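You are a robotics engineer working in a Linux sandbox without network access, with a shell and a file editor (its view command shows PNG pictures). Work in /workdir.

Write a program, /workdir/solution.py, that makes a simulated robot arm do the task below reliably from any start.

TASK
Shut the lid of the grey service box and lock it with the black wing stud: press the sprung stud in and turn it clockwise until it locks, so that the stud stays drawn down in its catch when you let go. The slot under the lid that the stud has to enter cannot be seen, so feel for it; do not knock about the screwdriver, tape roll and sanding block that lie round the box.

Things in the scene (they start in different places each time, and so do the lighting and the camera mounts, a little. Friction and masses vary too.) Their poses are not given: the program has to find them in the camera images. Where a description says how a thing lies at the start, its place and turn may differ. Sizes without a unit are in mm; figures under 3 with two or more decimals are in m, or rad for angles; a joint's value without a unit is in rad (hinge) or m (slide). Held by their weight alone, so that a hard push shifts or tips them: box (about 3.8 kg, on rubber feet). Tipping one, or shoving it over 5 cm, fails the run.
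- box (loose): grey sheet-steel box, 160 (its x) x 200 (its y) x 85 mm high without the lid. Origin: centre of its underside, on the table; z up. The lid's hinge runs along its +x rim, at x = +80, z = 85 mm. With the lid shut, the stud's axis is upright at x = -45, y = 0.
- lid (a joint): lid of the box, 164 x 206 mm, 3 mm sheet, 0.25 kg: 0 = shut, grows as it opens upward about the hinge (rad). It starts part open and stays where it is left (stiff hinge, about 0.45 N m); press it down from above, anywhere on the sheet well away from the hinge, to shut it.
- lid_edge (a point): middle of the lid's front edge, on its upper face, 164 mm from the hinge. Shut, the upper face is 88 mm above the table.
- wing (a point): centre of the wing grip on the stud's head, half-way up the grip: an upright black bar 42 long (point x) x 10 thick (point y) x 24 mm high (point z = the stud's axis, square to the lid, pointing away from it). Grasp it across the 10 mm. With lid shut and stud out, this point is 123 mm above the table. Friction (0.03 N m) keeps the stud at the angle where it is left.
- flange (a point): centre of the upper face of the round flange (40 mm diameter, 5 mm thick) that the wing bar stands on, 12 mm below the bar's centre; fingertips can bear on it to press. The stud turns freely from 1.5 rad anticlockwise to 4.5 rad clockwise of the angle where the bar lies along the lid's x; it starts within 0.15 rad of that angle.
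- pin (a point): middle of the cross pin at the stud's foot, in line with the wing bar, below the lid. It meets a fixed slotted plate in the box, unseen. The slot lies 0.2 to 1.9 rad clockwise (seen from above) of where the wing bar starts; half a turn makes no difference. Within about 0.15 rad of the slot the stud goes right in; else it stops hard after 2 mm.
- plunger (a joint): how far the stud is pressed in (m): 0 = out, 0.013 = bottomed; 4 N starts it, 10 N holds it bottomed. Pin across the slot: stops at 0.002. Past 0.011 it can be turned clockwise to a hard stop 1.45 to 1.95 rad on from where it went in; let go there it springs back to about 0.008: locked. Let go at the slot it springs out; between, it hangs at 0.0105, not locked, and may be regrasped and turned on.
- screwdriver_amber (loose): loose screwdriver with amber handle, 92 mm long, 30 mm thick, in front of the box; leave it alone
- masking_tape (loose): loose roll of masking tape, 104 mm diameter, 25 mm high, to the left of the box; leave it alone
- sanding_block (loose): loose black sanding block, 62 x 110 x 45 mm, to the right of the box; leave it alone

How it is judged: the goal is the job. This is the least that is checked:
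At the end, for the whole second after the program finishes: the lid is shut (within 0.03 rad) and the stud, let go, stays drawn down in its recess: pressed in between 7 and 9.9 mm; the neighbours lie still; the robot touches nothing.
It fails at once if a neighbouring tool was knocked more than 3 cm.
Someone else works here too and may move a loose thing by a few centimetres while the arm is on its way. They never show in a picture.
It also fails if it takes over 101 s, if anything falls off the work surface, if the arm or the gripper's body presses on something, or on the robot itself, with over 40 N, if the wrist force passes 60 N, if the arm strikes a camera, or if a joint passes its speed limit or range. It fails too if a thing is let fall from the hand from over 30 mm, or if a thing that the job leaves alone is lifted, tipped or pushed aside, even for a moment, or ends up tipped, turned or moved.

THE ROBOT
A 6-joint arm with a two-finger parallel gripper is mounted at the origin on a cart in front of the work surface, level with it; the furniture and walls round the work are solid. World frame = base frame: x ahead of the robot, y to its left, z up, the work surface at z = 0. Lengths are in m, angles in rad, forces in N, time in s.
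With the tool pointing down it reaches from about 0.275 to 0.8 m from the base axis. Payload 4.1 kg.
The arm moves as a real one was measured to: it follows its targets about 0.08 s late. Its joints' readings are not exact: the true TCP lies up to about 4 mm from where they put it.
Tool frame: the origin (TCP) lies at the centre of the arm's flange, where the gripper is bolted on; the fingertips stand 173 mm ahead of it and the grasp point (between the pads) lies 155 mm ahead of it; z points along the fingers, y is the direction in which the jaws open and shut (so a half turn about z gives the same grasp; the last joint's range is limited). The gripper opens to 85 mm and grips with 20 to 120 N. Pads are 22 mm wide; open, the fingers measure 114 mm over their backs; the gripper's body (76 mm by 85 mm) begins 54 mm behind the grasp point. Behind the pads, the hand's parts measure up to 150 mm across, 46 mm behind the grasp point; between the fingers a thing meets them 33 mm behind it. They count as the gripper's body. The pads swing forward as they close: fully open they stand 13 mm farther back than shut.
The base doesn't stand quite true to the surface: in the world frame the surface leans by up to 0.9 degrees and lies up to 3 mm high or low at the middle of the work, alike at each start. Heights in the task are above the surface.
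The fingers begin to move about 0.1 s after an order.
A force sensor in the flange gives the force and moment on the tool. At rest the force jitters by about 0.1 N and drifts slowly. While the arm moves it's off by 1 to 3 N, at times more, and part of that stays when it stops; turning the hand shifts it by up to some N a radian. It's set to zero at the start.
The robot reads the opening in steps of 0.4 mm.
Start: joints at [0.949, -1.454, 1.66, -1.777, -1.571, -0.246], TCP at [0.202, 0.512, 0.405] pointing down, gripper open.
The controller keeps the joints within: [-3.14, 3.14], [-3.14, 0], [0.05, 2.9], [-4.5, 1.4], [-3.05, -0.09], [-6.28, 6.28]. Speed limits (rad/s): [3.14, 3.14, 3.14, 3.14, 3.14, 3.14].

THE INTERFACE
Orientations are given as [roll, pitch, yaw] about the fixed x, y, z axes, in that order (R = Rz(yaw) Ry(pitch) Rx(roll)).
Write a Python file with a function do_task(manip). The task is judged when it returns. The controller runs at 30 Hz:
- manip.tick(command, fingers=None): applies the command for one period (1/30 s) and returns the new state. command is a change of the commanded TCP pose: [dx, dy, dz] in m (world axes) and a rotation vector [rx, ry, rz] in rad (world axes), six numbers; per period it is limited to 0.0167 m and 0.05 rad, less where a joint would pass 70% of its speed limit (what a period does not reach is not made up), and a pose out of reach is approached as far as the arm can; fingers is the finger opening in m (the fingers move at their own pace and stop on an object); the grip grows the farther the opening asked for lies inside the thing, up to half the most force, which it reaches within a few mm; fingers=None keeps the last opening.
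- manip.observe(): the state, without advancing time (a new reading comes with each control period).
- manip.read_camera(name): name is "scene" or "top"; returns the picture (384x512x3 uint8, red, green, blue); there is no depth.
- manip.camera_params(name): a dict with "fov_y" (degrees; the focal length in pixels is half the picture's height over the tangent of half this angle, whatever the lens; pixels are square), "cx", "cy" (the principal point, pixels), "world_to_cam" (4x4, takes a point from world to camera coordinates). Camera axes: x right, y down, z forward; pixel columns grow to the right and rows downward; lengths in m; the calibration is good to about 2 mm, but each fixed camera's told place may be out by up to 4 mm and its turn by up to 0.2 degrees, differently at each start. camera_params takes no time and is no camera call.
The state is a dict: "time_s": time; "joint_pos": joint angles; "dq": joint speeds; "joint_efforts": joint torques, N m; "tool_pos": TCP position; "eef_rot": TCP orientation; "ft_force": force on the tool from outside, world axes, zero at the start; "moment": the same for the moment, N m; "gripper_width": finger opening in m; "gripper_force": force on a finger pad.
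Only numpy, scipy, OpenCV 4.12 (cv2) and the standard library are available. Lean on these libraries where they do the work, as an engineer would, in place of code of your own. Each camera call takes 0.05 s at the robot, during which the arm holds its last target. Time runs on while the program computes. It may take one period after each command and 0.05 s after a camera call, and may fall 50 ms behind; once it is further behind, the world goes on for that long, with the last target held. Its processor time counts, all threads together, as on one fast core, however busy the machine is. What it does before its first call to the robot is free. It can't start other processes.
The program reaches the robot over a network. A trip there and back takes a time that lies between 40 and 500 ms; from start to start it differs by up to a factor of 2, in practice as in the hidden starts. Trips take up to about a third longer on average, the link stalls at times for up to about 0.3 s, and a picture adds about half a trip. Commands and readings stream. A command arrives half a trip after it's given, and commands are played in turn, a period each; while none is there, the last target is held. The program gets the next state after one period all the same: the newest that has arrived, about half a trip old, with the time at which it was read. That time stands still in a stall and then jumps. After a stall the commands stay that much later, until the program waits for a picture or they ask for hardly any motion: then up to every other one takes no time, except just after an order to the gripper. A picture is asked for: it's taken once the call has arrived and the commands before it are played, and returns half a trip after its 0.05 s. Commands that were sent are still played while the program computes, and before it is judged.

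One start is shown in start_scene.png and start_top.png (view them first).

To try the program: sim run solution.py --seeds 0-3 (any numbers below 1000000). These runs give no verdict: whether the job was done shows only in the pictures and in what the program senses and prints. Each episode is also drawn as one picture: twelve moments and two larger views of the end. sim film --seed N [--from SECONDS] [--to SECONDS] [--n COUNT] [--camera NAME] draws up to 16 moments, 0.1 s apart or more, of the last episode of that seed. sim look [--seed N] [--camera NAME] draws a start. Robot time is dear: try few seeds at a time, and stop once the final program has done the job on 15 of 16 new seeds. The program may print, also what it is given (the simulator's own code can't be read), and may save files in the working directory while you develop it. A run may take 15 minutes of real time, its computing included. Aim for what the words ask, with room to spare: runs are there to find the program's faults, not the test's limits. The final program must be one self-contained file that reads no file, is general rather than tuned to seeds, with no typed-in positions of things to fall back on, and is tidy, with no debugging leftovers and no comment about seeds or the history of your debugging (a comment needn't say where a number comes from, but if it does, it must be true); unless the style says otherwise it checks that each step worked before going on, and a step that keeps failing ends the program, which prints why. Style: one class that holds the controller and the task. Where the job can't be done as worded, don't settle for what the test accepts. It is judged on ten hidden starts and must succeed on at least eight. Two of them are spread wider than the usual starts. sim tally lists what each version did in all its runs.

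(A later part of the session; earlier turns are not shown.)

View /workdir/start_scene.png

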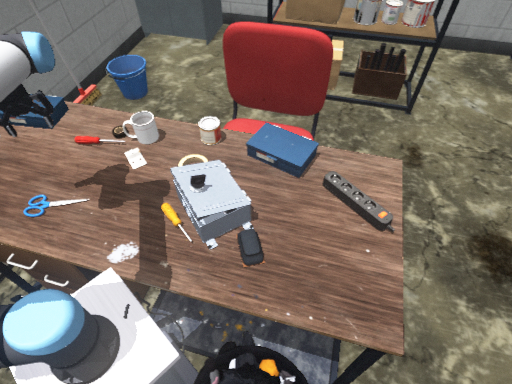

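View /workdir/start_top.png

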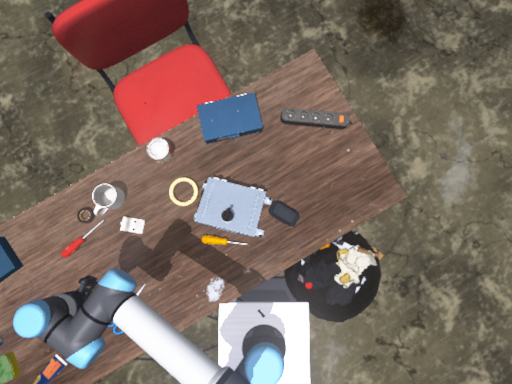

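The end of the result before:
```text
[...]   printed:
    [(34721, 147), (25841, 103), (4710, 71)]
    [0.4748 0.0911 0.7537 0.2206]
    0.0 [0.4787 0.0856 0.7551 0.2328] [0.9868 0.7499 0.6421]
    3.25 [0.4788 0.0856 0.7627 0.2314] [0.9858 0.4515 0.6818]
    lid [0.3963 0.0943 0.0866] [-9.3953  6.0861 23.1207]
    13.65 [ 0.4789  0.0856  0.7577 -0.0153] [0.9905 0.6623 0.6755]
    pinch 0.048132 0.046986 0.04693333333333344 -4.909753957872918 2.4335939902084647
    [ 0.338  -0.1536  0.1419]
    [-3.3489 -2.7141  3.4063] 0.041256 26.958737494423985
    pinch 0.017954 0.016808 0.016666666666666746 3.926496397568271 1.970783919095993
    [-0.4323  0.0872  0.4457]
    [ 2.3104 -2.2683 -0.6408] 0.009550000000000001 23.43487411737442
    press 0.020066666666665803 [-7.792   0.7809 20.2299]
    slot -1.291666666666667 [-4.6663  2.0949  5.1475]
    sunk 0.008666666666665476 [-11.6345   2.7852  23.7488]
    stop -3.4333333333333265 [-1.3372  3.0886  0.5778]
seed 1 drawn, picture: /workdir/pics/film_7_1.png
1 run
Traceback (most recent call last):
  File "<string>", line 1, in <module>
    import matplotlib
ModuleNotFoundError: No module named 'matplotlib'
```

```bash
cd /workdir; cat > dump.py <<'E'
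import pickle,glob,sys,numpy as np,cv2
f=sorted(glob.glob('data/e_*'))[int(sys.argv[1])]
log,ims=pickle.load(open(f,'rb'))
if ims: cv2.imwrite('z.png',np.hstack(ims))
np.set_printoptions(precision=2,suppress=True,linewidth=200,formatter={'float':lambda x:'%7.2f'%x})
k=int(sys.argv[2])
for i,l in enumerate(log):
    if i%k==0 and l['ph'] in sys.argv[3:]:
        print(i,'%.2f'%l['time_s'],l['ph'][:6],'cmd',l['p']*1000,'err',(l['tool_pos']-[0,0,.173]-l['p'])*1000,'yaw %.3f %.3f'%(l['yaw'],(l['eef_rot'][2]-l['yaw']+np.pi)%(2*np.pi)-np.pi),'F',l['ft_force'],'M',l['moment'],'w %.1f %.1f %.1f'%(l['w']*1e3,l['gripper_width']*1e3,l['gripper_force']))
E
python3 dump.py -1 4 down arc seat unseat;  python3 dump.py -1 5 press
```

```bash
cd /workdir; python3 dump.py -1 6 sweep sink lock rel
```

View /workdir/pics/film_7_1.png

View /workdir/z.png

```text
64 3.68 down cmd [ 398.72   97.32  188.72] err [   0.01   -0.01    0.33] yaw 2.326 -0.000 F [   2.65    6.92    0.07] M [   0.04   -0.02   -0.10] w 0.0 0.0 0.0
68 3.81 down cmd [ 398.73   97.23  180.98] err [   0.01    0.09    8.09] yaw 2.327 -0.001 F [   2.32    6.95   -0.10] M [   0.03   -0.02   -0.09] w 0.0 0.0 0.0
72 3.93 down cmd [ 398.74   97.07  165.79] err [   0.01    0.24   22.26] yaw 2.329 -0.003 F [   2.09    6.99    0.27] M [   0.04   -0.01   -0.09] w 0.0 0.0 0.0
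76 4.08 down cmd [ 398.75   96.88  148.95] err [   0.04    0.30   28.64] yaw 2.331 -0.004 F [   2.52    6.78    0.52] M [   0.03   -0.02   -0.09] w 0.0 0.0 0.0
80 4.22 down cmd [ 398.76   96.75  136.89] err [   0.03    0.26   24.70] yaw 2.333 -0.003 F [   2.58    6.20    0.10] M [   0.03   -0.02   -0.09] w 0.0 0.0 0.0
84 4.35 down cmd [ 398.76   96.71  133.88] err [   0.00    0.12   11.65] yaw 2.333 -0.002 F [   2.65    6.69    0.11] M [   0.03   -0.02   -0.08] w 0.0 0.0 0.0
88 4.48 down cmd [ 398.76   96.71  133.88] err [  -0.03    0.00    1.64] yaw 2.333 -0.000 F [   2.52    6.69   -0.42] M [   0.04   -0.01   -0.09] w 0.0 0.0 0.0
92 4.62 down cmd [ 398.76   96.71  133.88] err [   0.00   -0.02   -0.04] yaw 2.333 0.000 F [   2.60    6.64    0.03] M [   0.04   -0.01   -0.08] w 0.0 0.0 0.0
96 4.73 down cmd [ 398.76   96.71  133.88] err [   0.00   -0.02   -0.00] yaw 2.333 0.000 F [   2.51    6.61    0.08] M [   0.04   -0.01   -0.08] w 0.0 0.0 0.0
100 4.88 arc cmd [ 401.41   99.25  130.75] err [  -2.67   -2.52    3.11] yaw 2.333 0.000 F [   2.46    6.71   -0.10] M [   0.03   -0.01   -0.09] w 0.0 0.0 0.0
104 5.01 arc cmd [ 400.40   98.28  126.66] err [  -1.61   -1.48    7.21] yaw 2.333 0.000 F [   1.31    5.85    0.43] M [  -0.10    0.12   -0.09] w 0.0 0.0 0.0
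108 5.15 arc cmd [ 399.49   97.40  122.53] err [   1.57    1.46    7.36] yaw 2.333 0.000 F [   2.78    6.82    0.65] M [   0.06   -0.03   -0.09] w 0.0 0.0 0.0
112 5.28 arc cmd [ 398.67   96.62  118.36] err [   1.53    1.45    7.30] yaw 2.333 0.000 F [   2.33    6.71   -0.37] M [   0.03   -0.01   -0.09] w 0.0 0.0 0.0
116 5.42 arc cmd [ 397.94   95.93  114.16] err [   1.40    1.32    7.64] yaw 2.333 -0.000 F [   2.68    6.55   -0.06] M [   0.03   -0.01   -0.09] w 0.0 0.0 0.0
120 5.55 arc cmd [ 397.32   95.33  109.92] err [   1.24    1.16    7.76] yaw 2.333 -0.000 F [   2.88    6.99    1.46] M [   0.11    0.01   -0.09] w 0.0 -0.0 0.6
124 5.68 arc cmd [ 396.79   94.83  105.67] err [   1.08    0.97    7.79] yaw 2.333 0.000 F [   2.56    7.32    1.01] M [   0.15   -0.02   -0.08] w 0.0 -0.0 0.5
128 5.81 arc cmd [ 396.36   94.42  101.39] err [   0.91    0.86    8.11] yaw 2.333 0.000 F [   2.49    6.99    1.03] M [   0.16   -0.06   -0.09] w 0.0 -0.0 0.5
132 5.95 seat cmd [ 396.27   94.33  100.01] err [   0.48    0.45    4.97] yaw 2.333 0.000 F [   2.35    7.62    0.84] M [   0.20   -0.10   -0.09] w 0.0 -0.0 0.5
136 6.07 seat cmd [ 396.27   94.33   99.61] err [   0.16    0.10    1.73] yaw 2.333 0.000 F [   3.72    7.10    0.95] M [   0.20   -0.24   -0.09] w 0.0 -0.0 0.5
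140 6.22 seat cmd [ 396.27   94.33   99.21] err [   0.05    0.01    0.79] yaw 2.333 -0.000 F [   2.86    7.32    1.16] M [   0.13   -0.14   -0.09] w 0.0 -0.0 0.5
144 6.34 seat cmd [ 396.27   94.33   98.81] err [   0.03   -0.01    0.82] yaw 2.333 -0.000 F [   2.35    7.23    0.99] M [   0.09   -0.08   -0.09] w 0.0 -0.0 0.5
148 6.48 seat cmd [ 396.27   94.33   98.41] err [   0.02    0.02    0.81] yaw 2.333 0.000 F [   2.59    6.89    0.99] M [   0.04   -0.04   -0.09] w 0.0 -0.0 0.5
152 6.62 seat cmd [ 396.27   94.33   98.01] err [   0.01    0.01    0.78] yaw 2.333 0.000 F [   2.38    6.74    1.09] M [  -0.00    0.00   -0.09] w 0.0 0.0 0.5
156 6.75 seat cmd [ 396.27   94.33   97.61] err [   0.02   -0.01    0.79] yaw 2.333 0.000 F [   2.40    6.70    1.27] M [  -0.04    0.05   -0.09] w 0.0 0.0 0.5
160 6.88 seat cmd [ 396.27   94.33   97.21] err [   0.01   -0.02    0.81] yaw 2.333 -0.000 F [   2.26    6.66    1.23] M [  -0.08    0.09   -0.09] w 0.0 0.0 0.5
164 7.02 seat cmd [ 396.27   94.33   96.81] err [   0.01   -0.04    0.78] yaw 2.333 -0.000 F [   2.36    6.34    1.43] M [  -0.12    0.12   -0.10] w 0.0 0.0 0.5
168 7.15 seat cmd [ 396.27   94.33   96.41] err [   0.01   -0.06    0.81] yaw 2.333 -0.000 F [   2.02    6.20    1.42] M [  -0.16    0.17   -0.09] w 0.0 0.0 0.5
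172 7.28 seat cmd [ 396.27   94.33   96.01] err [  -0.02   -0.03    0.76] yaw 2.333 -0.000 F [   2.01    5.83    1.24] M [  -0.18    0.19   -0.09] w 0.0 0.0 0.5
176 7.42 seat cmd [ 396.27   94.33   95.61] err [  -0.00   -0.06    0.74] yaw 2.333 -0.000 F [   1.60    5.72    1.21] M [  -0.20    0.19   -0.09] w 0.0 0.0 0.5
180 7.54 seat cmd [ 396.27   94.33   95.21] err [   0.01   -0.05    0.79] yaw 2.333 0.000 F [   1.53    5.85    1.33] M [  -0.18    0.19   -0.09] w 0.0 0.0 0.5
184 7.68 seat cmd [ 396.27   94.33   94.81] err [  -0.00   -0.05    0.78] yaw 2.333 -0.000 F [   1.88    5.76    1.50] M [  -0.16    0.17   -0.09] w 0.0 0.0 0.5
188 7.82 seat cmd [ 396.27   94.33   94.41] err [  -0.01   -0.02    0.76] yaw 2.333 -0.000 F [   1.72    5.89    1.80] M [  -0.18    0.19   -0.09] w 0.0 0.0 0.5
192 7.95 seat cmd [ 396.27   94.33   94.01] err [  -0.00   -0.06    0.75] yaw 2.333 -0.000 F [   2.06    5.84    1.46] M [  -0.18    0.18   -0.09] w 0.0 0.0 0.5
196 8.08 seat cmd [ 396.27   94.33   93.61] err [  -0.00   -0.03    0.76] yaw 2.333 0.000 F [   1.93    5.78    1.66] M [  -0.18    0.19   -0.08] w 0.0 0.0 0.5
200 8.22 seat cmd [ 396.27   94.33   93.21] err [  -0.01   -0.05    0.75] yaw 2.333 -0.000 F [   2.04    6.17    1.26] M [  -0.16    0.18   -0.08] w 0.0 0.0 0.5
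204 8.35 seat cmd [ 396.27   94.33   92.81] err [   0.00   -0.03    0.77] yaw 2.333 0.000 F [   1.82    5.80    1.48] M [  -0.19    0.20   -0.09] w 0.0 0.0 0.5
208 8.48 seat cmd [ 396.27   94.33   92.41] err [   0.01   -0.04    0.76] yaw 2.333 0.000 F [   1.88    5.88    1.26] M [  -0.18    0.19   -0.09] w 0.0 0.0 0.5
212 8.60 seat cmd [ 396.27   94.33   92.01] err [  -0.00   -0.04    0.82] yaw 2.333 -0.000 F [   1.73    6.29    1.31] M [  -0.16    0.17   -0.09] w 0.0 0.0 0.5
216 8.75 seat cmd [ 396.27   94.33   91.61] err [  -0.02   -0.03    0.76] yaw 2.333 -0.000 F [   1.87    5.90    1.50] M [  -0.19    0.19   -0.09] w 0.0 0.0 0.5
220 8.87 seat cmd [ 396.27   94.33   91.21] err [  -0.01   -0.06    0.81] yaw 2.333 -0.000 F [   1.52    5.90    1.61] M [  -0.19    0.18   -0.09] w 0.0 0.0 0.5
224 9.02 seat cmd [ 396.27   94.33   90.81] err [   0.03   -0.04    0.79] yaw 2.333 -0.000 F [   1.71    5.93    1.23] M [  -0.18    0.19   -0.09] w 0.0 0.0 0.5
228 9.16 seat cmd [ 396.27   94.33   90.41] err [  -0.02   -0.04    0.70] yaw 2.333 -0.000 F [   1.79    5.82    1.52] M [  -0.19    0.19   -0.09] w 0.0 0.0 0.5
232 9.28 seat cmd [ 396.27   94.33   90.01] err [   0.01   -0.03    0.77] yaw 2.333 0.000 F [   1.87    6.12    1.37] M [  -0.19    0.18   -0.09] w 0.0 0.0 0.5
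236 9.42 seat cmd [ 396.27   94.33   89.61] err [  -0.01   -0.05    0.77] yaw 2.333 -0.000 F [   1.67    6.07    1.35] M [  -0.18    0.18   -0.10] w 0.0 0.0 0.5
240 9.53 seat cmd [ 396.27   94.33   89.21] err [  -0.00   -0.04    0.82] yaw 2.333 0.000 F [   1.63    5.93    1.30] M [  -0.17    0.18   -0.09] w 0.0 0.0 0.5
244 9.68 seat cmd [ 396.27   94.33   88.81] err [  -0.02   -0.03    0.77] yaw 2.333 -0.000 F [   1.83    6.00    1.39] M [  -0.19    0.19   -0.09] w 0.0 0.0 0.5
248 9.81 seat cmd [ 396.27   94.33   88.41] err [   0.00   -0.04    0.81] yaw 2.333 -0.000 F [   1.76    5.88    1.62] M [  -0.18    0.18   -0.09] w 0.0 0.0 0.5
252 9.94 seat cmd [ 396.27   94.33   88.01] err [  -0.02   -0.05    0.77] yaw 2.333 -0.000 F [   1.57    6.06    1.31] M [  -0.17    0.18   -0.09] w 0.0 0.0 0.5
256 10.08 seat cmd [ 396.27   94.33   87.61] err [   0.00   -0.04    0.77] yaw 2.333 -0.000 F [   1.97    5.90    1.52] M [  -0.17    0.18   -0.10] w 0.0 -0.0 0.5
260 10.21 seat cmd [ 396.27   94.33   87.21] err [   0.01   -0.04    0.78] yaw 2.333 -0.000 F [   1.83    5.96    1.58] M [  -0.17    0.17   -0.10] w 0.0 -0.0 0.5
264 10.34 seat cmd [ 396.27   94.33   86.81] err [   0.02   -0.05    0.85] yaw 2.333 -0.000 F [   0.06    5.97    5.60] M [  -0.15    0.70   -0.09] w 0.0 -0.0 2.7
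268 10.48 seat cmd [ 396.27   94.33   86.61] err [  -0.00   -0.04    0.85] yaw 2.333 0.000 F [  -4.67    6.07   14.63] M [  -0.13    1.96   -0.09] w 0.0 -0.0 7.1
272 10.62 seat cmd [ 396.27   94.33   86.61] err [  -0.01   -0.01    0.68] yaw 2.333 0.000 F [  -8.57    6.36   22.45] M [  -0.12    3.09   -0.11] w 0.0 -0.0 11.1
276 10.75 seat cmd [ 396.27   94.33   86.61] err [  -0.01    0.01    0.72] yaw 2.333 0.000 F [  -9.28    6.26   23.33] M [  -0.14    3.26   -0.10] w 0.0 -0.0 11.5
280 10.88 seat cmd [ 396.27   94.33   86.61] err [   0.01   -0.01    0.71] yaw 2.333 0.000 F [  -9.35    6.19   23.03] M [  -0.13    3.24   -0.10] w 0.0 -0.0 11.5
284 11.02 seat cmd [ 396.27   94.33   86.61] err [  -0.01    0.01    0.69] yaw 2.333 0.000 F [  -9.32    6.15   23.17] M [  -0.13    3.24   -0.09] w 0.0 -0.0 11.5
288 11.14 seat cmd [ 396.27   94.33   86.61] err [  -0.02    0.04    0.69] yaw 2.333 0.000 F [  -9.19    6.16   23.12] M [  -0.14    3.24   -0.10] w 0.0 -0.0 11.5
292 11.28 seat cmd [ 396.27   94.33   86.61] err [  -0.03    0.00    0.69] yaw 2.333 0.000 F [  -9.17    5.99   23.15] M [  -0.13    3.24   -0.09] w 0.0 -0.0 11.5
296 11.42 seat cmd [ 396.27   94.33   86.61] err [  -0.01    0.02    0.70] yaw 2.333 0.000 F [  -9.40    6.09   23.12] M [  -0.14    3.24   -0.10] w 0.0 -0.0 11.5
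300 11.55 unseat cmd [ 396.27   94.33   86.88] err [  -0.02    0.04    0.42] yaw 2.333 0.000 F [  -9.15    6.20   23.14] M [  -0.13    3.24   -0.10] w 0.0 -0.0 11.5
304 11.68 unseat cmd [ 396.27   94.33   87.15] err [  -0.03    0.01    0.20] yaw 2.333 0.000 F [  -8.23    5.83   20.70] M [  -0.15    2.96   -0.10] w 0.0 -0.0 10.3
308 11.82 unseat cmd [ 396.27   94.33   87.41] err [  -0.04   -0.00    0.02] yaw 2.333 0.000 F [  -5.30    5.84   14.87] M [  -0.17    2.15   -0.09] w 0.0 -0.0 7.4
312 11.95 unseat cmd [ 396.27   94.33   87.68] err [  -0.03   -0.00   -0.15] yaw 2.333 0.000 F [  -2.62    5.72    9.63] M [  -0.18    1.37   -0.10] w 0.0 -0.0 4.7
316 12.08 unseat cmd [ 396.27   94.33   87.95] err [  -0.01    0.00   -0.29] yaw 2.333 0.000 F [   0.36    5.56    4.29] M [  -0.19    0.64   -0.10] w 0.0 -0.0 2.1
320 12.22 unseat cmd [ 396.27   94.33   88.21] err [  -0.02   -0.03   -0.42] yaw 2.333 -0.000 F [   2.85    6.46    0.37] M [   0.00   -0.01   -0.09] w 0.0 -0.0 0.1
324 12.34 unseat cmd [ 396.27   94.33   88.48] err [  -0.00    0.01   -0.49] yaw 2.333 0.000 F [   2.71    6.39    0.06] M [   0.04   -0.01   -0.09] w 0.0 0.0 0.0
328 12.48 unseat cmd [ 396.27   94.33   88.75] err [   0.04   -0.02   -0.43] yaw 2.333 -0.000 F [   2.42    6.53    0.40] M [   0.04   -0.02   -0.09] w 0.0 0.0 0.0
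332 12.62 unseat cmd [ 396.27   94.33   89.01] err [  -0.00   -0.00   -0.47] yaw 2.333 0.000 F [   2.70    6.64    0.52] M [   0.04   -0.01   -0.09] w 0.0 0.0 0.0
336 12.75 unseat cmd [ 396.27   94.33   89.28] err [  -0.02   -0.00   -0.52] yaw 2.333 -0.000 F [   2.31    6.56    0.35] M [   0.04   -0.01   -0.09] w 0.0 0.0 0.0
340 12.89 unseat cmd [ 396.27   94.33   89.55] err [  -0.00    0.00   -0.46] yaw 2.333 -0.000 F [   2.61    6.65    0.16] M [   0.03   -0.02   -0.10] w 0.0 0.0 0.0
1030 36.29 press cmd [ 444.85   53.24  116.35] err [  -0.02    0.01    0.26] yaw 0.758 0.000 F [  -2.76   -0.88    0.21] M [  -0.01    0.01    0.01] w 12.0 11.8 0.0
1035 36.45 press cmd [ 444.85   53.24  116.01] err [  -0.01   -0.01    0.51] yaw 0.758 0.000 F [  -2.87   -1.15    0.19] M [  -0.01    0.01    0.00] w 12.0 11.8 0.0
1040 36.62 press cmd [ 444.85   53.24  115.68] err [  -0.00   -0.01    0.47] yaw 0.758 -0.000 F [  -2.82   -1.14   -0.10] M [  -0.01    0.02    0.00] w 12.0 11.8 0.0
1045 36.78 press cmd [ 444.85   53.24  115.35] err [   0.00    0.01    0.49] yaw 0.758 -0.000 F [  -2.55   -1.17   -0.01] M [  -0.01    0.01   -0.00] w 12.0 11.8 0.0
1050 36.96 press cmd [ 444.85   53.24  115.01] err [   0.00   -0.01    0.50] yaw 0.758 -0.000 F [  -2.57   -1.08    0.39] M [  -0.01    0.00   -0.00] w 12.0 11.8 0.0
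1055 37.12 press cmd [ 444.85   53.24  114.68] err [  -0.00    0.00    0.52] yaw 0.758 0.000 F [  -2.73   -1.17    0.00] M [  -0.01    0.01    0.00] w 12.0 11.8 0.0
1060 37.29 press cmd [ 444.85   53.24  114.35] err [  -0.00   -0.03    0.45] yaw 0.758 -0.000 F [  -2.57   -1.12    0.24] M [  -0.01    0.00    0.00] w 12.0 11.8 0.0
1065 37.46 press cmd [ 444.85   53.24  114.01] err [  -0.01    0.00    0.50] yaw 0.758 -0.000 F [  -2.31   -1.09    0.26] M [  -0.01    0.00    0.00] w 12.0 11.8 0.0
1070 37.62 press cmd [ 444.85   53.24  113.68] err [   0.01   -0.01    0.49] yaw 0.758 0.000 F [  -2.23   -1.19    0.19] M [  -0.00    0.01    0.00] w 12.0 11.8 0.0
1075 37.79 press cmd [ 444.85   53.24  113.35] err [   0.00    0.03    0.50] yaw 0.758 0.000 F [  -2.34   -1.19   -0.04] M [  -0.01    0.01    0.01] w 12.0 11.8 0.0
1080 37.96 press cmd [ 444.85   53.24  113.01] err [  -0.00   -0.01    0.49] yaw 0.758 -0.000 F [  -2.52   -0.95    0.21] M [  -0.01   -0.00    0.00] w 12.0 11.8 0.0
1085 38.12 press cmd [ 444.85   53.24  112.68] err [   0.01   -0.01    0.50] yaw 0.758 -0.000 F [  -2.65   -1.02    0.15] M [  -0.01    0.01    0.02] w 12.0 11.8 0.0
1090 38.30 press cmd [ 444.85   53.24  112.35] err [  -0.01   -0.03    0.49] yaw 0.758 -0.000 F [  -2.37   -1.01    0.08] M [  -0.01    0.01    0.00] w 12.0 11.8 0.0
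1095 38.46 press cmd [ 444.85   53.24  112.01] err [  -0.01   -0.01    0.45] yaw 0.758 0.000 F [  -2.22   -1.00    0.24] M [  -0.01    0.00    0.00] w 12.0 11.8 0.0
1100 38.62 press cmd [ 444.85   53.24  111.68] err [  -0.00   -0.01    0.48] yaw 0.758 -0.000 F [  -2.21   -1.13   -0.01] M [  -0.00   -0.00    0.00] w 12.0 11.8 0.0
1105 38.79 press cmd [ 444.85   53.24  111.35] err [   0.00    0.01    0.45] yaw 0.758 0.000 F [  -2.25   -1.12    0.39] M [  -0.01    0.01    0.00] w 12.0 11.8 0.0
1110 38.96 press cmd [ 444.85   53.24  111.01] err [  -0.00   -0.02    0.47] yaw 0.758 -0.000 F [  -2.03   -1.02    0.08] M [  -0.00    0.00   -0.00] w 12.0 11.8 0.0
1115 39.12 press cmd [ 444.85   53.24  110.68] err [   0.01   -0.03    0.59] yaw 0.758 -0.000 F [  -2.90   -1.00    3.22] M [  -0.01    0.20   -0.00] w 12.0 11.8 1.4
1120 39.28 press cmd [ 444.85   53.24  110.35] err [   0.01   -0.01    0.66] yaw 0.758 -0.000 F [  -3.61   -0.88    3.51] M [  -0.01    0.27   -0.01] w 12.0 11.8 1.6
1125 39.45 press cmd [ 444.85   53.24  110.01] err [   0.02   -0.01    0.70] yaw 0.758 0.000 F [  -3.70   -0.76    3.61] M [  -0.00    0.29    0.00] w 12.0 11.8 1.7
1130 39.62 press cmd [ 444.85   53.24  109.68] err [   0.03   -0.01    0.69] yaw 0.758 -0.000 F [  -3.48   -0.92    4.02] M [   0.00    0.30    0.01] w 12.0 11.8 1.8
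1135 39.79 press cmd [ 444.85   53.24  109.35] err [   0.02   -0.02    0.68] yaw 0.758 -0.000 F [  -3.42   -0.65    3.90] M [   0.01    0.32    0.01] w 12.0 11.8 1.8
1140 39.96 press cmd [ 444.85   53.24  109.01] err [   0.03   -0.02    0.68] yaw 0.758 -0.000 F [  -3.74   -1.05    3.98] M [   0.02    0.33   -0.01] w 12.0 11.8 1.9
1145 40.12 press cmd [ 444.85   53.24  108.68] err [   0.04   -0.00    0.87] yaw 0.758 0.000 F [  -4.00   -0.81    4.25] M [   0.01    0.34    0.00] w 12.0 11.8 2.0
1150 40.28 press cmd [ 444.85   53.24  108.35] err [   0.05    0.01    0.89] yaw 0.758 0.000 F [  -4.08   -0.70    4.88] M [   0.02    0.38    0.01] w 12.0 11.8 2.3
1155 40.46 press cmd [ 444.85   53.24  108.01] err [   0.05    0.01    1.00] yaw 0.758 0.000 F [  -5.58   -0.81    8.81] M [   0.07    0.84    0.00] w 12.0 11.8 4.3
1160 40.62 press cmd [ 444.85   53.24  107.68] err [   0.05    0.01    1.16] yaw 0.758 0.000 F [  -7.17   -0.40   12.88] M [   0.13    1.34    0.01] w 12.0 11.8 6.3
1165 40.79 press cmd [ 444.85   53.24  107.68] err [   0.07    0.00    1.01] yaw 0.758 0.000 F [  -9.14   -0.18   16.97] M [   0.19    1.85    0.01] w 12.0 11.8 8.4
1170 40.95 press cmd [ 444.85   53.24  107.68] err [   0.05    0.02    0.88] yaw 0.758 0.000 F [ -10.78   -0.46   20.32] M [   0.23    2.27    0.00] w 12.0 11.8 10.0
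1175 41.12 press cmd [ 444.85   53.24  107.68] err [   0.04    0.05    0.89] yaw 0.758 0.000 F [ -10.47   -0.19   20.06] M [   0.22    2.27    0.00] w 12.0 11.8 9.9
1180 41.28 press cmd [ 444.85   53.24  107.68] err [   0.05    0.01    0.90] yaw 0.758 0.000 F [ -10.45   -0.14   20.27] M [   0.23    2.26    0.01] w 12.0 11.8 9.9
```

```text
1188 41.54 sweep cmd [ 444.85   53.24  107.68] err [   0.07    0.01    0.88] yaw 0.724 0.033 F [ -10.69   -0.14   20.30] M [   0.22    2.26   -0.00] w 12.0 11.8 9.9
1194 41.76 sweep cmd [ 444.85   53.24  107.68] err [   0.05    0.03    0.89] yaw 0.674 0.060 F [ -10.67   -0.46   20.25] M [   0.21    2.18    0.09] w 12.0 11.8 9.9
1200 41.96 sweep cmd [ 444.85   53.24  107.68] err [   0.08    0.03    0.90] yaw 0.624 0.061 F [ -10.62   -0.19   19.88] M [   0.26    2.11    0.03] w 12.0 11.8 9.7
1206 42.16 sweep cmd [ 444.85   53.24  107.68] err [   0.10   -0.01    0.89] yaw 0.574 0.061 F [ -10.60   -0.79   19.62] M [   0.22    1.98    0.05] w 12.0 11.8 9.6
1212 42.36 sweep cmd [ 444.85   53.24  107.68] err [   0.10    0.01    0.94] yaw 0.524 0.061 F [ -10.09   -0.38   19.27] M [   0.24    1.90    0.05] w 12.0 11.8 9.5
1218 42.56 sweep cmd [ 444.85   53.24  107.68] err [   0.10    0.04    0.90] yaw 0.474 0.061 F [ -10.61   -0.07   18.76] M [   0.22    1.79    0.05] w 12.0 11.8 9.3
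1224 42.75 sweep cmd [ 444.85   53.24  107.68] err [   0.11    0.02    0.92] yaw 0.424 0.063 F [ -10.42   -0.48   18.66] M [   0.21    1.69    0.05] w 12.0 11.8 9.2
1230 42.96 sweep cmd [ 444.85   53.24  107.68] err [   0.12    0.03    0.95] yaw 0.374 0.061 F [ -10.32   -0.52   18.27] M [   0.23    1.60    0.05] w 12.0 11.8 9.1
1236 43.14 sweep cmd [ 444.85   53.24  107.68] err [   0.14    0.01    0.93] yaw 0.324 0.065 F [ -10.59   -0.19   18.26] M [   0.23    1.51    0.05] w 12.0 11.8 9.0
1242 43.36 sweep cmd [ 444.85   53.24  107.68] err [   0.15    0.01    0.91] yaw 0.274 0.061 F [ -10.38   -0.31   18.03] M [   0.19    1.39    0.02] w 12.0 11.8 8.8
1248 43.56 sweep cmd [ 444.85   53.24  107.68] err [   0.16   -0.00    0.92] yaw 0.224 0.061 F [ -10.56   -0.30   17.46] M [   0.17    1.29    0.03] w 12.0 11.8 8.7
1254 43.75 sweep cmd [ 444.85   53.24  107.68] err [   0.18   -0.00    0.94] yaw 0.174 0.063 F [ -10.22   -0.71   17.32] M [   0.16    1.20    0.01] w 12.0 11.8 8.5
1260 43.96 sweep cmd [ 444.85   53.24  107.68] err [   0.18   -0.01    0.92] yaw 0.124 0.061 F [ -10.24   -0.24   17.40] M [   0.12    1.09    0.02] w 12.0 11.8 8.4
1266 44.16 sweep cmd [ 444.85   53.24  107.68] err [   0.20   -0.03    0.96] yaw 0.074 0.061 F [  -9.93   -0.49   16.96] M [   0.12    1.01    0.03] w 12.0 11.8 8.2
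1272 44.36 sweep cmd [ 444.85   53.24  107.68] err [   0.19   -0.01    0.93] yaw 0.024 0.061 F [ -10.03   -0.28   16.49] M [   0.08    0.90    0.02] w 12.0 11.8 8.1
1278 44.55 sweep cmd [ 444.85   53.24  107.68] err [   0.21   -0.04    0.95] yaw -0.026 0.063 F [  -9.70   -0.39   15.95] M [   0.03    0.83    0.01] w 12.0 11.8 7.9
1284 44.75 sweep cmd [ 444.85   53.24  107.68] err [   0.21   -0.05    0.92] yaw -0.076 0.063 F [  -9.90   -0.14   15.27] M [   0.02    0.74    0.02] w 12.0 11.8 7.8
1290 44.95 sweep cmd [ 444.85   53.24  107.68] err [   0.24   -0.07    0.94] yaw -0.126 0.063 F [  -9.63   -0.48   15.23] M [  -0.04    0.62   -0.01] w 12.0 11.8 7.6
1296 45.16 sweep cmd [ 444.85   53.24  107.68] err [   0.24   -0.08    0.93] yaw -0.176 0.061 F [  -9.74   -0.33   15.67] M [  -0.09    0.52    0.00] w 12.0 11.8 7.4
1302 45.36 sweep cmd [ 444.85   53.24  107.68] err [   0.26   -0.10    0.93] yaw -0.226 0.061 F [  -9.29    0.18   14.78] M [  -0.13    0.42   -0.01] w 12.0 11.8 7.2
1308 45.54 sweep cmd [ 444.85   53.24  107.68] err [   0.28   -0.09    0.96] yaw -0.276 0.065 F [  -9.27   -0.11   13.86] M [  -0.15    0.32   -0.00] w 12.0 11.8 6.9
1314 45.76 sweep cmd [ 444.85   53.24  107.68] err [   0.28   -0.10    0.92] yaw -0.326 0.061 F [  -9.25   -0.63   13.09] M [  -0.25    0.19   -0.02] w 12.0 11.8 6.5
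1320 45.94 sweep cmd [ 444.85   53.24  107.68] err [   0.24   -0.12    0.85] yaw -0.376 0.065 F [  -8.80   -0.04   12.65] M [  -0.30    0.03   -0.01] w 12.0 11.8 6.0
1326 46.14 sweep cmd [ 444.85   53.24  107.68] err [   0.27   -0.09    0.85] yaw -0.426 0.065 F [  -8.31    0.27   10.30] M [  -0.36   -0.19   -0.04] w 12.0 11.8 5.2
1332 46.36 sweep cmd [ 444.85   53.24  107.68] err [   0.27   -0.13    0.75] yaw -0.476 0.060 F [  -7.41    0.08    8.27] M [  -0.40   -0.46   -0.05] w 12.0 11.8 4.1
1338 46.56 sweep cmd [ 444.85   53.24  107.68] err [   0.24   -0.13    0.60] yaw -0.526 0.061 F [  -7.97    0.44    7.15] M [  -0.32   -0.44   -0.06] w 12.0 11.8 3.4
1344 46.76 sweep cmd [ 444.85   53.24  107.68] err [   0.22   -0.11    0.51] yaw -0.534 0.019 F [  -7.37    0.75    5.32] M [  -0.28   -0.53   -0.04] w 12.0 11.8 3.1
1350 46.95 sweep cmd [ 444.85   53.24  107.68] err [   0.22   -0.11    0.51] yaw -0.534 0.000 F [  -7.39    1.17    5.08] M [  -0.29   -0.56   -0.06] w 12.0 11.8 3.0
1356 47.16 sweep cmd [ 444.85   53.24  107.68] err [   0.20   -0.09    0.48] yaw -0.534 -0.000 F [  -7.31    1.05    5.22] M [  -0.28   -0.56   -0.05] w 12.0 11.8 3.0
1362 47.36 sweep cmd [ 444.85   53.24  107.68] err [   0.20   -0.09    0.48] yaw -0.534 0.000 F [  -7.31    1.03    5.17] M [  -0.28   -0.56   -0.06] w 12.0 11.8 3.0
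1368 47.55 sink cmd [ 444.85   53.24  107.18] err [   0.22   -0.12    1.02] yaw -0.534 -0.000 F [  -7.39    1.01    5.26] M [  -0.29   -0.57   -0.06] w 12.0 11.8 3.0
1374 47.76 sink cmd [ 444.85   53.24  106.58] err [   0.23   -0.09    1.29] yaw -0.534 0.000 F [  -7.93    1.13    6.81] M [  -0.29   -0.42   -0.07] w 12.0 11.8 3.4
1380 47.96 sink cmd [ 444.85   53.24  105.98] err [   0.23   -0.10    1.40] yaw -0.534 -0.000 F [  -8.77    1.28    9.78] M [  -0.26   -0.13   -0.08] w 12.0 11.8 4.7
1386 48.17 sink cmd [ 444.85   53.24  105.38] err [   0.24   -0.11    1.48] yaw -0.534 -0.000 F [  -9.92    1.27   12.60] M [  -0.24    0.17   -0.14] w 12.0 11.8 6.0
1392 48.36 sink cmd [ 444.85   53.24  104.78] err [   0.24   -0.12    1.62] yaw -0.534 -0.000 F [ -10.39    1.47   13.48] M [  -0.23    0.29   -0.17] w 12.0 11.8 6.5
1398 48.55 sink cmd [ 444.85   53.24  104.18] err [   0.27   -0.14    1.59] yaw -0.534 -0.000 F [  -9.54    1.15   12.33] M [  -0.26    0.09   -0.17] w 12.0 11.8 6.0
1404 48.76 sink cmd [ 444.85   53.24  103.58] err [   0.28   -0.14    1.55] yaw -0.534 -0.000 F [  -9.47    1.28   12.02] M [  -0.28    0.05   -0.16] w 12.0 11.8 5.8
1410 48.96 sink cmd [ 444.85   53.24  102.98] err [   0.28   -0.10    1.62] yaw -0.534 -0.000 F [  -9.85    1.11   13.08] M [  -0.28    0.12   -0.17] w 12.0 11.8 6.3
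1416 49.16 sink cmd [ 444.85   53.24  102.38] err [   0.28   -0.09    1.62] yaw -0.534 -0.000 F [  -9.77    0.90   13.48] M [  -0.26    0.15   -0.18] w 12.0 11.8 6.4
1422 49.36 sink cmd [ 444.85   53.24  101.78] err [   0.28   -0.12    1.62] yaw -0.534 -0.000 F [ -10.07    1.10   13.41] M [  -0.26    0.19   -0.16] w 12.0 11.8 6.5
1428 49.56 sink cmd [ 444.85   53.24  101.18] err [   0.27   -0.10    1.58] yaw -0.534 -0.000 F [  -9.51    1.14   12.15] M [  -0.26    0.04   -0.16] w 12.0 11.8 5.8
1434 49.74 sink cmd [ 444.85   53.24  100.58] err [   0.27   -0.12    1.55] yaw -0.534 -0.000 F [  -8.22    0.47    9.39] M [  -0.32   -0.32   -0.14] w 12.0 11.8 4.4
1440 49.96 sink cmd [ 444.85   53.24   99.98] err [   0.27   -0.14    1.39] yaw -0.534 -0.000 F [  -8.02    0.84    8.14] M [  -0.33   -0.48   -0.14] w 12.0 11.8 3.8
1446 50.17 sink cmd [ 444.85   53.24   99.38] err [   0.28   -0.14    1.40] yaw -0.534 -0.000 F [  -7.95    0.72    8.49] M [  -0.30   -0.46   -0.12] w 12.0 11.8 3.9
1452 50.36 sink cmd [ 444.85   53.24   98.78] err [   0.28   -0.14    1.43] yaw -0.534 -0.000 F [  -8.14    0.62    8.92] M [  -0.31   -0.42   -0.12] w 12.0 11.8 4.1
1458 50.56 sink cmd [ 444.85   53.24   98.18] err [   0.28   -0.10    1.44] yaw -0.534 -0.000 F [  -8.08    0.88    9.22] M [  -0.31   -0.41   -0.12] w 12.0 11.8 4.2
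1464 50.76 sink cmd [ 444.85   53.24   97.58] err [   0.29   -0.10    1.41] yaw -0.534 -0.000 F [  -8.22    0.62    9.30] M [  -0.29   -0.38   -0.12] w 12.0 11.8 4.3
1470 50.95 sink cmd [ 444.85   53.24   96.98] err [   0.29   -0.11    1.51] yaw -0.534 -0.000 F [  -8.12    0.79    9.59] M [  -0.29   -0.36   -0.11] w 12.0 11.8 4.5
1476 51.16 sink cmd [ 444.85   53.24   96.38] err [   0.31   -0.13    1.55] yaw -0.534 -0.000 F [  -9.90    1.39   13.50] M [  -0.25    0.05   -0.12] w 12.0 11.8 6.5
1482 51.36 sink cmd [ 444.85   53.24   96.28] err [   0.30   -0.11    1.37] yaw -0.534 -0.000 F [ -13.13    1.25   21.91] M [  -0.19    1.04   -0.13] w 12.0 11.8 10.7
1488 51.54 sink cmd [ 444.85   53.24   96.28] err [   0.32   -0.09    1.30] yaw -0.534 -0.000 F [ -14.29    1.69   23.97] M [  -0.18    1.34   -0.13] w 12.0 11.8 11.7
1494 51.76 sink cmd [ 444.85   53.24   96.28] err [   0.30   -0.10    1.34] yaw -0.534 -0.000 F [ -14.50    1.69   23.85] M [  -0.17    1.33   -0.13] w 12.0 11.8 11.7
1500 51.96 sink cmd [ 444.85   53.24   96.28] err [   0.31   -0.09    1.37] yaw -0.534 0.000 F [ -14.39    1.69   23.89] M [  -0.17    1.33   -0.12] w 12.0 11.8 11.7
1506 52.16 lock cmd [ 444.85   53.24   96.28] err [   0.30   -0.09    1.35] yaw -0.576 0.042 F [ -14.22    1.91   23.83] M [  -0.17    1.33   -0.12] w 12.0 11.8 11.7
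1512 52.36 lock cmd [ 444.85   53.24   96.28] err [   0.31   -0.10    1.37] yaw -0.626 0.060 F [ -13.78    1.86   23.43] M [  -0.22    1.29   -0.07] w 12.0 11.8 11.6
1518 52.56 lock cmd [ 444.85   53.24   96.28] err [   0.34   -0.12    1.35] yaw -0.676 0.061 F [ -13.87    1.71   23.69] M [  -0.27    1.23   -0.07] w 12.0 11.8 11.5
1524 52.76 lock cmd [ 444.85   53.24   96.28] err [   0.35   -0.14    1.35] yaw -0.726 0.061 F [ -14.25    2.12   22.99] M [  -0.33    1.19   -0.07] w 12.0 11.8 11.4
1530 52.96 lock cmd [ 444.85   53.24   96.28] err [   0.33   -0.15    1.31] yaw -0.776 0.061 F [ -13.94    1.89   23.25] M [  -0.39    1.14   -0.08] w 12.0 11.8 11.4
1536 53.16 lock cmd [ 444.85   53.24   96.28] err [   0.34   -0.16    1.35] yaw -0.826 0.061 F [ -14.10    2.29   23.22] M [  -0.45    1.10   -0.08] w 12.0 11.8 11.3
1542 53.36 lock cmd [ 444.85   53.24   96.28] err [   0.35   -0.17    1.35] yaw -0.876 0.061 F [ -14.13    1.79   22.72] M [  -0.51    1.06   -0.09] w 12.0 11.8 11.2
1548 53.56 lock cmd [ 444.85   53.24   96.28] err [   0.34   -0.18    1.31] yaw -0.926 0.060 F [ -13.74    2.55   22.36] M [  -0.57    1.03   -0.10] w 12.0 11.8 11.2
1554 53.76 lock cmd [ 444.85   53.24   96.28] err [   0.36   -0.21    1.34] yaw -0.976 0.060 F [ -14.63    2.48   22.51] M [  -0.64    1.01   -0.11] w 12.0 11.8 11.1
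1560 53.96 lock cmd [ 444.85   53.24   96.28] err [   0.37   -0.21    1.37] yaw -1.026 0.060 F [ -13.46    2.39   22.36] M [  -0.70    0.98   -0.11] w 12.0 11.8 11.1
1566 54.16 lock cmd [ 444.85   53.24   96.28] err [   0.38   -0.25    1.38] yaw -1.076 0.060 F [ -14.06    2.20   22.24] M [  -0.77    0.99   -0.11] w 12.0 11.8 11.0
1572 54.36 lock cmd [ 444.85   53.24   96.28] err [   0.37   -0.25    1.37] yaw -1.126 0.060 F [ -13.32    2.37   22.17] M [  -0.85    0.96   -0.12] w 12.0 11.8 11.0
1578 54.54 lock cmd [ 444.85   53.24   96.28] err [   0.37   -0.24    1.36] yaw -1.176 0.065 F [ -13.78    2.53   22.28] M [  -0.91    0.95   -0.12] w 12.0 11.8 11.0
1584 54.76 lock cmd [ 444.85   53.24   96.28] err [   0.38   -0.28    1.36] yaw -1.226 0.060 F [ -13.63    2.69   21.85] M [  -0.97    0.95   -0.12] w 12.0 11.8 11.0
1590 54.96 lock cmd [ 444.85   53.24   96.28] err [   0.38   -0.30    1.32] yaw -1.276 0.060 F [ -13.58    2.78   21.83] M [  -1.04    0.96   -0.13] w 12.0 11.8 11.0
1596 55.16 lock cmd [ 444.85   53.24   96.28] err [   0.40   -0.32    1.39] yaw -1.326 0.060 F [ -13.68    3.01   22.08] M [  -1.10    0.96   -0.14] w 12.0 11.8 11.0
1602 55.36 lock cmd [ 444.85   53.24   96.28] err [   0.37   -0.30    1.37] yaw -1.376 0.060 F [ -13.27    2.78   22.43] M [  -1.19    0.97   -0.14] w 12.0 11.8 11.0
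1608 55.56 lock cmd [ 444.85   53.24   96.28] err [   0.38   -0.31    1.39] yaw -1.426 0.060 F [ -13.33    3.34   22.42] M [  -1.26    0.99   -0.15] w 12.0 11.8 11.0
1614 55.76 lock cmd [ 444.85   53.24   96.28] err [   0.38   -0.32    1.37] yaw -1.476 0.060 F [ -13.70    2.91   22.33] M [  -1.32    1.02   -0.15] w 12.0 11.8 11.0
1620 55.97 lock cmd [ 444.85   53.24   96.28] err [   0.38   -0.35    1.39] yaw -1.526 0.058 F [ -13.43    3.33   22.12] M [  -1.39    1.04   -0.15] w 12.0 11.8 11.0
1626 56.15 lock cmd [ 444.85   53.24   96.28] err [   0.39   -0.38    1.39] yaw -1.576 0.062 F [ -13.50    3.04   22.33] M [  -1.45    1.07   -0.16] w 12.0 11.8 11.0
1632 56.36 lock cmd [ 444.85   53.24   96.28] err [   0.38   -0.38    1.36] yaw -1.626 0.060 F [ -13.32    3.45   22.55] M [  -1.52    1.12   -0.16] w 12.0 11.8 11.1
1638 56.56 lock cmd [ 444.85   53.24   96.28] err [   0.37   -0.42    1.36] yaw -1.676 0.060 F [ -13.20    2.84   22.06] M [  -1.58    1.15   -0.16] w 12.0 11.8 11.1
1644 56.76 lock cmd [ 444.85   53.24   96.28] err [   0.37   -0.39    1.41] yaw -1.726 0.060 F [ -13.11    3.36   22.57] M [  -1.65    1.20   -0.17] w 12.0 11.8 11.2
1650 56.96 lock cmd [ 444.85   53.24   96.28] err [   0.36   -0.42    1.35] yaw -1.776 0.060 F [ -13.63    3.06   22.74] M [  -1.69    1.25   -0.16] w 12.0 11.8 11.2
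1656 57.16 lock cmd [ 444.85   53.24   96.28] err [   0.37   -0.44    1.36] yaw -1.826 0.060 F [ -13.08    3.34   22.42] M [  -1.75    1.30   -0.17] w 12.0 11.8 11.3
1662 57.36 lock cmd [ 444.85   53.24   96.28] err [   0.35   -0.44    1.34] yaw -1.876 0.060 F [ -12.97    3.71   23.10] M [  -1.82    1.36   -0.17] w 12.0 11.8 11.4
1668 57.56 lock cmd [ 444.85   53.24   96.28] err [   0.34   -0.45    1.36] yaw -1.926 0.060 F [ -13.37    3.49   23.25] M [  -1.87    1.43   -0.18] w 12.0 11.8 11.4
1674 57.76 lock cmd [ 444.85   53.24   96.28] err [   0.33   -0.43    1.34] yaw -1.976 0.060 F [ -12.95    3.60   23.41] M [  -1.92    1.49   -0.17] w 12.0 11.8 11.5
1680 57.96 lock cmd [ 444.85   53.24   96.28] err [   0.32   -0.45    1.35] yaw -2.026 0.060 F [ -13.52    3.67   23.63] M [  -1.98    1.55   -0.18] w 12.0 11.8 11.6
1686 58.16 lock cmd [ 444.85   53.24   96.28] err [   0.33   -0.49    1.36] yaw -2.076 0.060 F [ -13.38    2.93   23.44] M [  -2.02    1.62   -0.19] w 12.0 11.8 11.7
1692 58.34 lock cmd [ 444.85   53.24   96.28] err [   0.32   -0.46    1.34] yaw -2.126 0.064 F [ -13.15    3.87   23.65] M [  -2.07    1.69   -0.18] w 12.0 11.8 11.7
1698 58.56 lock cmd [ 444.85   53.24   96.28] err [   0.31   -0.52    1.38] yaw -2.176 0.060 F [ -13.13    3.23   24.22] M [  -2.11    1.78   -0.19] w 12.0 11.8 11.8
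1704 58.76 lock cmd [ 444.85   53.24   96.28] err [   0.28   -0.50    1.32] yaw -2.226 0.060 F [ -12.67    3.42   24.12] M [  -2.14    1.86   -0.18] w 12.0 11.8 11.9
1710 58.96 lock cmd [ 444.85   53.24   96.28] err [   0.29   -0.49    1.35] yaw -2.276 0.060 F [ -13.22    3.48   24.27] M [  -2.18    1.93   -0.19] w 12.0 11.8 12.0
1716 59.16 lock cmd [ 444.85   53.24   96.28] err [   0.27   -0.53    1.34] yaw -2.326 0.060 F [ -12.88    3.54   24.51] M [  -2.23    2.01   -0.18] w 12.0 11.8 12.1
1722 59.36 lock cmd [ 444.85   53.24   96.28] err [   0.24   -0.49    1.30] yaw -2.376 0.060 F [ -13.20    3.35   25.02] M [  -2.25    2.10   -0.18] w 12.0 11.8 12.2
1728 59.56 lock cmd [ 444.85   53.24   96.28] err [   0.27   -0.52    1.32] yaw -2.426 0.060 F [ -12.81    3.35   24.97] M [  -2.28    2.18   -0.18] w 12.0 11.8 12.3
1734 59.76 lock cmd [ 444.85   53.24   96.28] err [   0.25   -0.52    1.33] yaw -2.476 0.060 F [ -13.35    3.17   24.77] M [  -2.31    2.28   -0.18] w 12.0 11.8 12.5
1740 59.96 lock cmd [ 444.85   53.24   96.28] err [   0.24   -0.53    1.33] yaw -2.526 0.060 F [ -12.84    2.60   25.09] M [  -2.34    2.33   -0.04] w 12.0 11.8 12.7
1746 60.16 lock cmd [ 444.85   53.24   96.28] err [   0.27   -0.51    1.33] yaw -2.576 0.060 F [ -13.36    3.46   24.76] M [  -2.25    2.34    0.10] w 12.0 11.8 15.9
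1752 60.36 lock cmd [ 444.85   53.24   96.28] err [   0.23   -0.39    1.31] yaw -2.626 0.061 F [ -13.15    5.10   26.21] M [  -1.81    2.50    0.17] w 12.0 11.8 19.1
1758 60.55 lock cmd [ 444.85   53.24   96.28] err [   0.17   -0.28    1.30] yaw -2.676 0.063 F [ -15.09    6.36   27.45] M [  -1.39    2.92    0.31] w 12.0 11.8 24.5
1764 60.76 lock cmd [ 444.85   53.24   96.28] err [   0.14   -0.27    1.32] yaw -2.676 0.011 F [ -14.94    6.83   28.35] M [  -1.33    3.10    0.58] w 12.0 12.2 34.6
1770 60.96 lock cmd [ 444.85   53.24   96.28] err [   0.14   -0.26    1.34] yaw -2.676 0.001 F [ -14.74    6.64   28.23] M [  -1.33    3.09    0.59] w 12.0 12.2 34.6
1776 61.16 lock cmd [ 444.85   53.24   96.28] err [   0.14   -0.25    1.32] yaw -2.676 0.001 F [ -14.80    6.62   28.13] M [  -1.34    3.07    0.58] w 12.0 12.2 34.5
1782 61.36 lock cmd [ 444.85   53.24   96.28] err [   0.13   -0.26    1.33] yaw -2.676 0.001 F [ -14.97    6.47   28.11] M [  -1.34    3.09    0.58] w 12.0 12.2 34.5
1788 61.56 rel cmd [ 444.85   53.24   96.28] err [   0.14   -0.27    1.31] yaw -2.676 0.001 F [ -14.62    6.80   28.13] M [  -1.34    3.09    0.58] w 16.0 12.2 34.5
1794 61.76 rel cmd [ 444.85   53.24   96.28] err [   0.26   -0.18    1.27] yaw -2.676 0.000 F [  -9.22    9.21   23.44] M [  -0.71    1.57    0.01] w 16.0 16.0 11.7
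1800 61.96 rel cmd [ 444.85   53.24   96.41] err [   0.29   -0.16    1.17] yaw -2.676 0.000 F [  -8.70    9.37   23.10] M [  -0.55    1.48    0.01] w 16.0 16.0 11.6
1806 62.16 rel cmd [ 444.85   53.24   96.81] err [   0.30   -0.16    0.80] yaw -2.676 0.000 F [  -7.49    9.56   21.30] M [  -0.49    1.20   -0.03] w 16.0 16.0 10.5
1812 62.36 rel cmd [ 444.85   53.24   97.21] err [   0.30   -0.17    0.54] yaw -2.676 0.000 F [  -4.29    9.98   14.52] M [  -0.45    0.29   -0.10] w 16.0 16.0 7.3
1818 62.55 rel cmd [ 444.85   53.24   97.61] err [   0.30   -0.16    0.32] yaw -2.676 -0.000 F [  -2.11    9.99    9.48] M [  -0.44   -0.32   -0.13] w 16.0 16.0 4.7
1824 62.76 rel cmd [ 444.85   53.24   98.01] err [   0.25   -0.13    0.09] yaw -2.676 -0.000 F [  -0.71   10.31    5.19] M [  -0.30   -0.69   -0.17] w 16.0 16.0 2.7
1830 62.96 rel cmd [ 444.85   53.24   98.41] err [   0.27   -0.12    0.07] yaw -2.676 -0.000 F [  -0.58   10.27    4.85] M [  -0.29   -0.75   -0.16] w 16.0 16.0 2.5
1836 63.16 rel cmd [ 444.85   53.24   98.81] err [   0.25   -0.12    0.08] yaw -2.676 -0.000 F [  -0.65   10.46    5.34] M [  -0.28   -0.67   -0.16] w 16.0 16.0 2.8
1842 63.36 rel cmd [ 444.85   53.24   99.21] err [   0.23   -0.12    0.03] yaw -2.676 -0.000 F [  -0.31   10.50    4.58] M [  -0.29   -0.75   -0.17] w 16.0 16.0 2.4
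1848 63.54 rel cmd [ 444.85   53.24   99.61] err [   0.23   -0.12    0.01] yaw -2.676 -0.000 F [  -0.31   10.41    4.30] M [  -0.28   -0.75   -0.16] w 16.0 16.0 2.3
1854 63.75 rel cmd [ 444.85   53.24  100.01] err [   0.23   -0.10   -0.02] yaw -2.676 0.000 F [  -0.46   10.22    4.69] M [  -0.28   -0.73   -0.17] w 16.0 16.0 2.3
1860 63.96 rel cmd [ 444.85   53.24  100.41] err [   0.22   -0.13    0.03] yaw -2.676 -0.000 F [  -0.52   10.69    4.15] M [  -0.27   -0.76   -0.17] w 16.0 16.0 2.2
1866 64.16 rel cmd [ 444.85   53.24  100.81] err [   0.25   -0.11    0.03] yaw -2.676 -0.000 F [  -0.59   10.63    4.25] M [  -0.26   -0.72   -0.17] w 16.0 16.0 2.2
1872 64.36 rel cmd [ 444.85   53.24  101.21] err [   0.23   -0.10   -0.02] yaw -2.676 -0.000 F [  -0.49   10.84    4.32] M [  -0.27   -0.75   -0.16] w 16.0 16.0 2.2
1878 64.56 rel cmd [ 444.85   53.24  101.61] err [   0.23   -0.08    0.04] yaw -2.676 -0.000 F [  -0.62   10.14    5.01] M [  -0.26   -0.69   -0.16] w 16.0 16.0 2.4
1884 64.75 rel cmd [ 444.85   53.24  102.01] err [   0.24   -0.11    0.07] yaw -2.676 -0.000 F [  -1.00   10.58    5.92] M [  -0.25   -0.59   -0.17] w 16.0 16.0 2.9
1890 64.96 rel cmd [ 444.85   53.24  102.41] err [   0.24   -0.10    0.08] yaw -2.676 -0.000 F [  -1.24   10.63    6.99] M [  -0.27   -0.49   -0.17] w 16.0 16.0 3.4
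1896 65.16 rel cmd [ 444.85   53.24  102.81] err [   0.23   -0.09    0.04] yaw -2.676 -0.000 F [  -0.59   10.88    4.05] M [  -0.26   -0.74   -0.19] w 16.0 16.0 2.0
1902 65.35 rel cmd [ 444.85   53.24  103.21] err [   0.17   -0.11   -0.22] yaw -2.676 -0.000 F [  -0.47   11.11    0.97] M [  -0.14   -0.72   -0.19] w 16.0 16.0 1.2
1908 65.56 rel cmd [ 444.85   53.24  103.61] err [   0.11   -0.06   -0.37] yaw -2.676 -0.000 F [   0.14   11.31   -2.01] M [  -0.08   -0.79   -0.17] w 16.0 16.0 1.2
1914 65.75 rel cmd [ 444.85   53.24  104.01] err [   0.07   -0.05   -0.47] yaw -2.676 -0.000 F [  -0.61   11.01   -2.39] M [  -0.20   -0.68   -0.17] w 16.0 16.0 1.3
1920 65.96 rel cmd [ 444.85   53.24  106.09] err [   0.06   -0.09   -2.19] yaw -2.676 -0.000 F [  -1.02   10.25   -2.74] M [  -0.32   -0.58   -0.16] w 16.0 16.0 1.3
1926 66.16 rel cmd [ 444.85   53.24  129.07] err [   0.01   -0.09  -24.24] yaw -2.676 -0.000 F [  -1.38    9.95   -3.67] M [  -0.43   -0.56   -0.16] w 16.0 16.0 1.4
1932 66.36 rel cmd [ 444.85   53.24  157.26] err [   0.02   -0.07  -34.53] yaw -2.676 -0.000 F [  -2.29   10.42   -1.02] M [  -0.18   -0.19   -0.19] w 16.0 16.0 0.6
```

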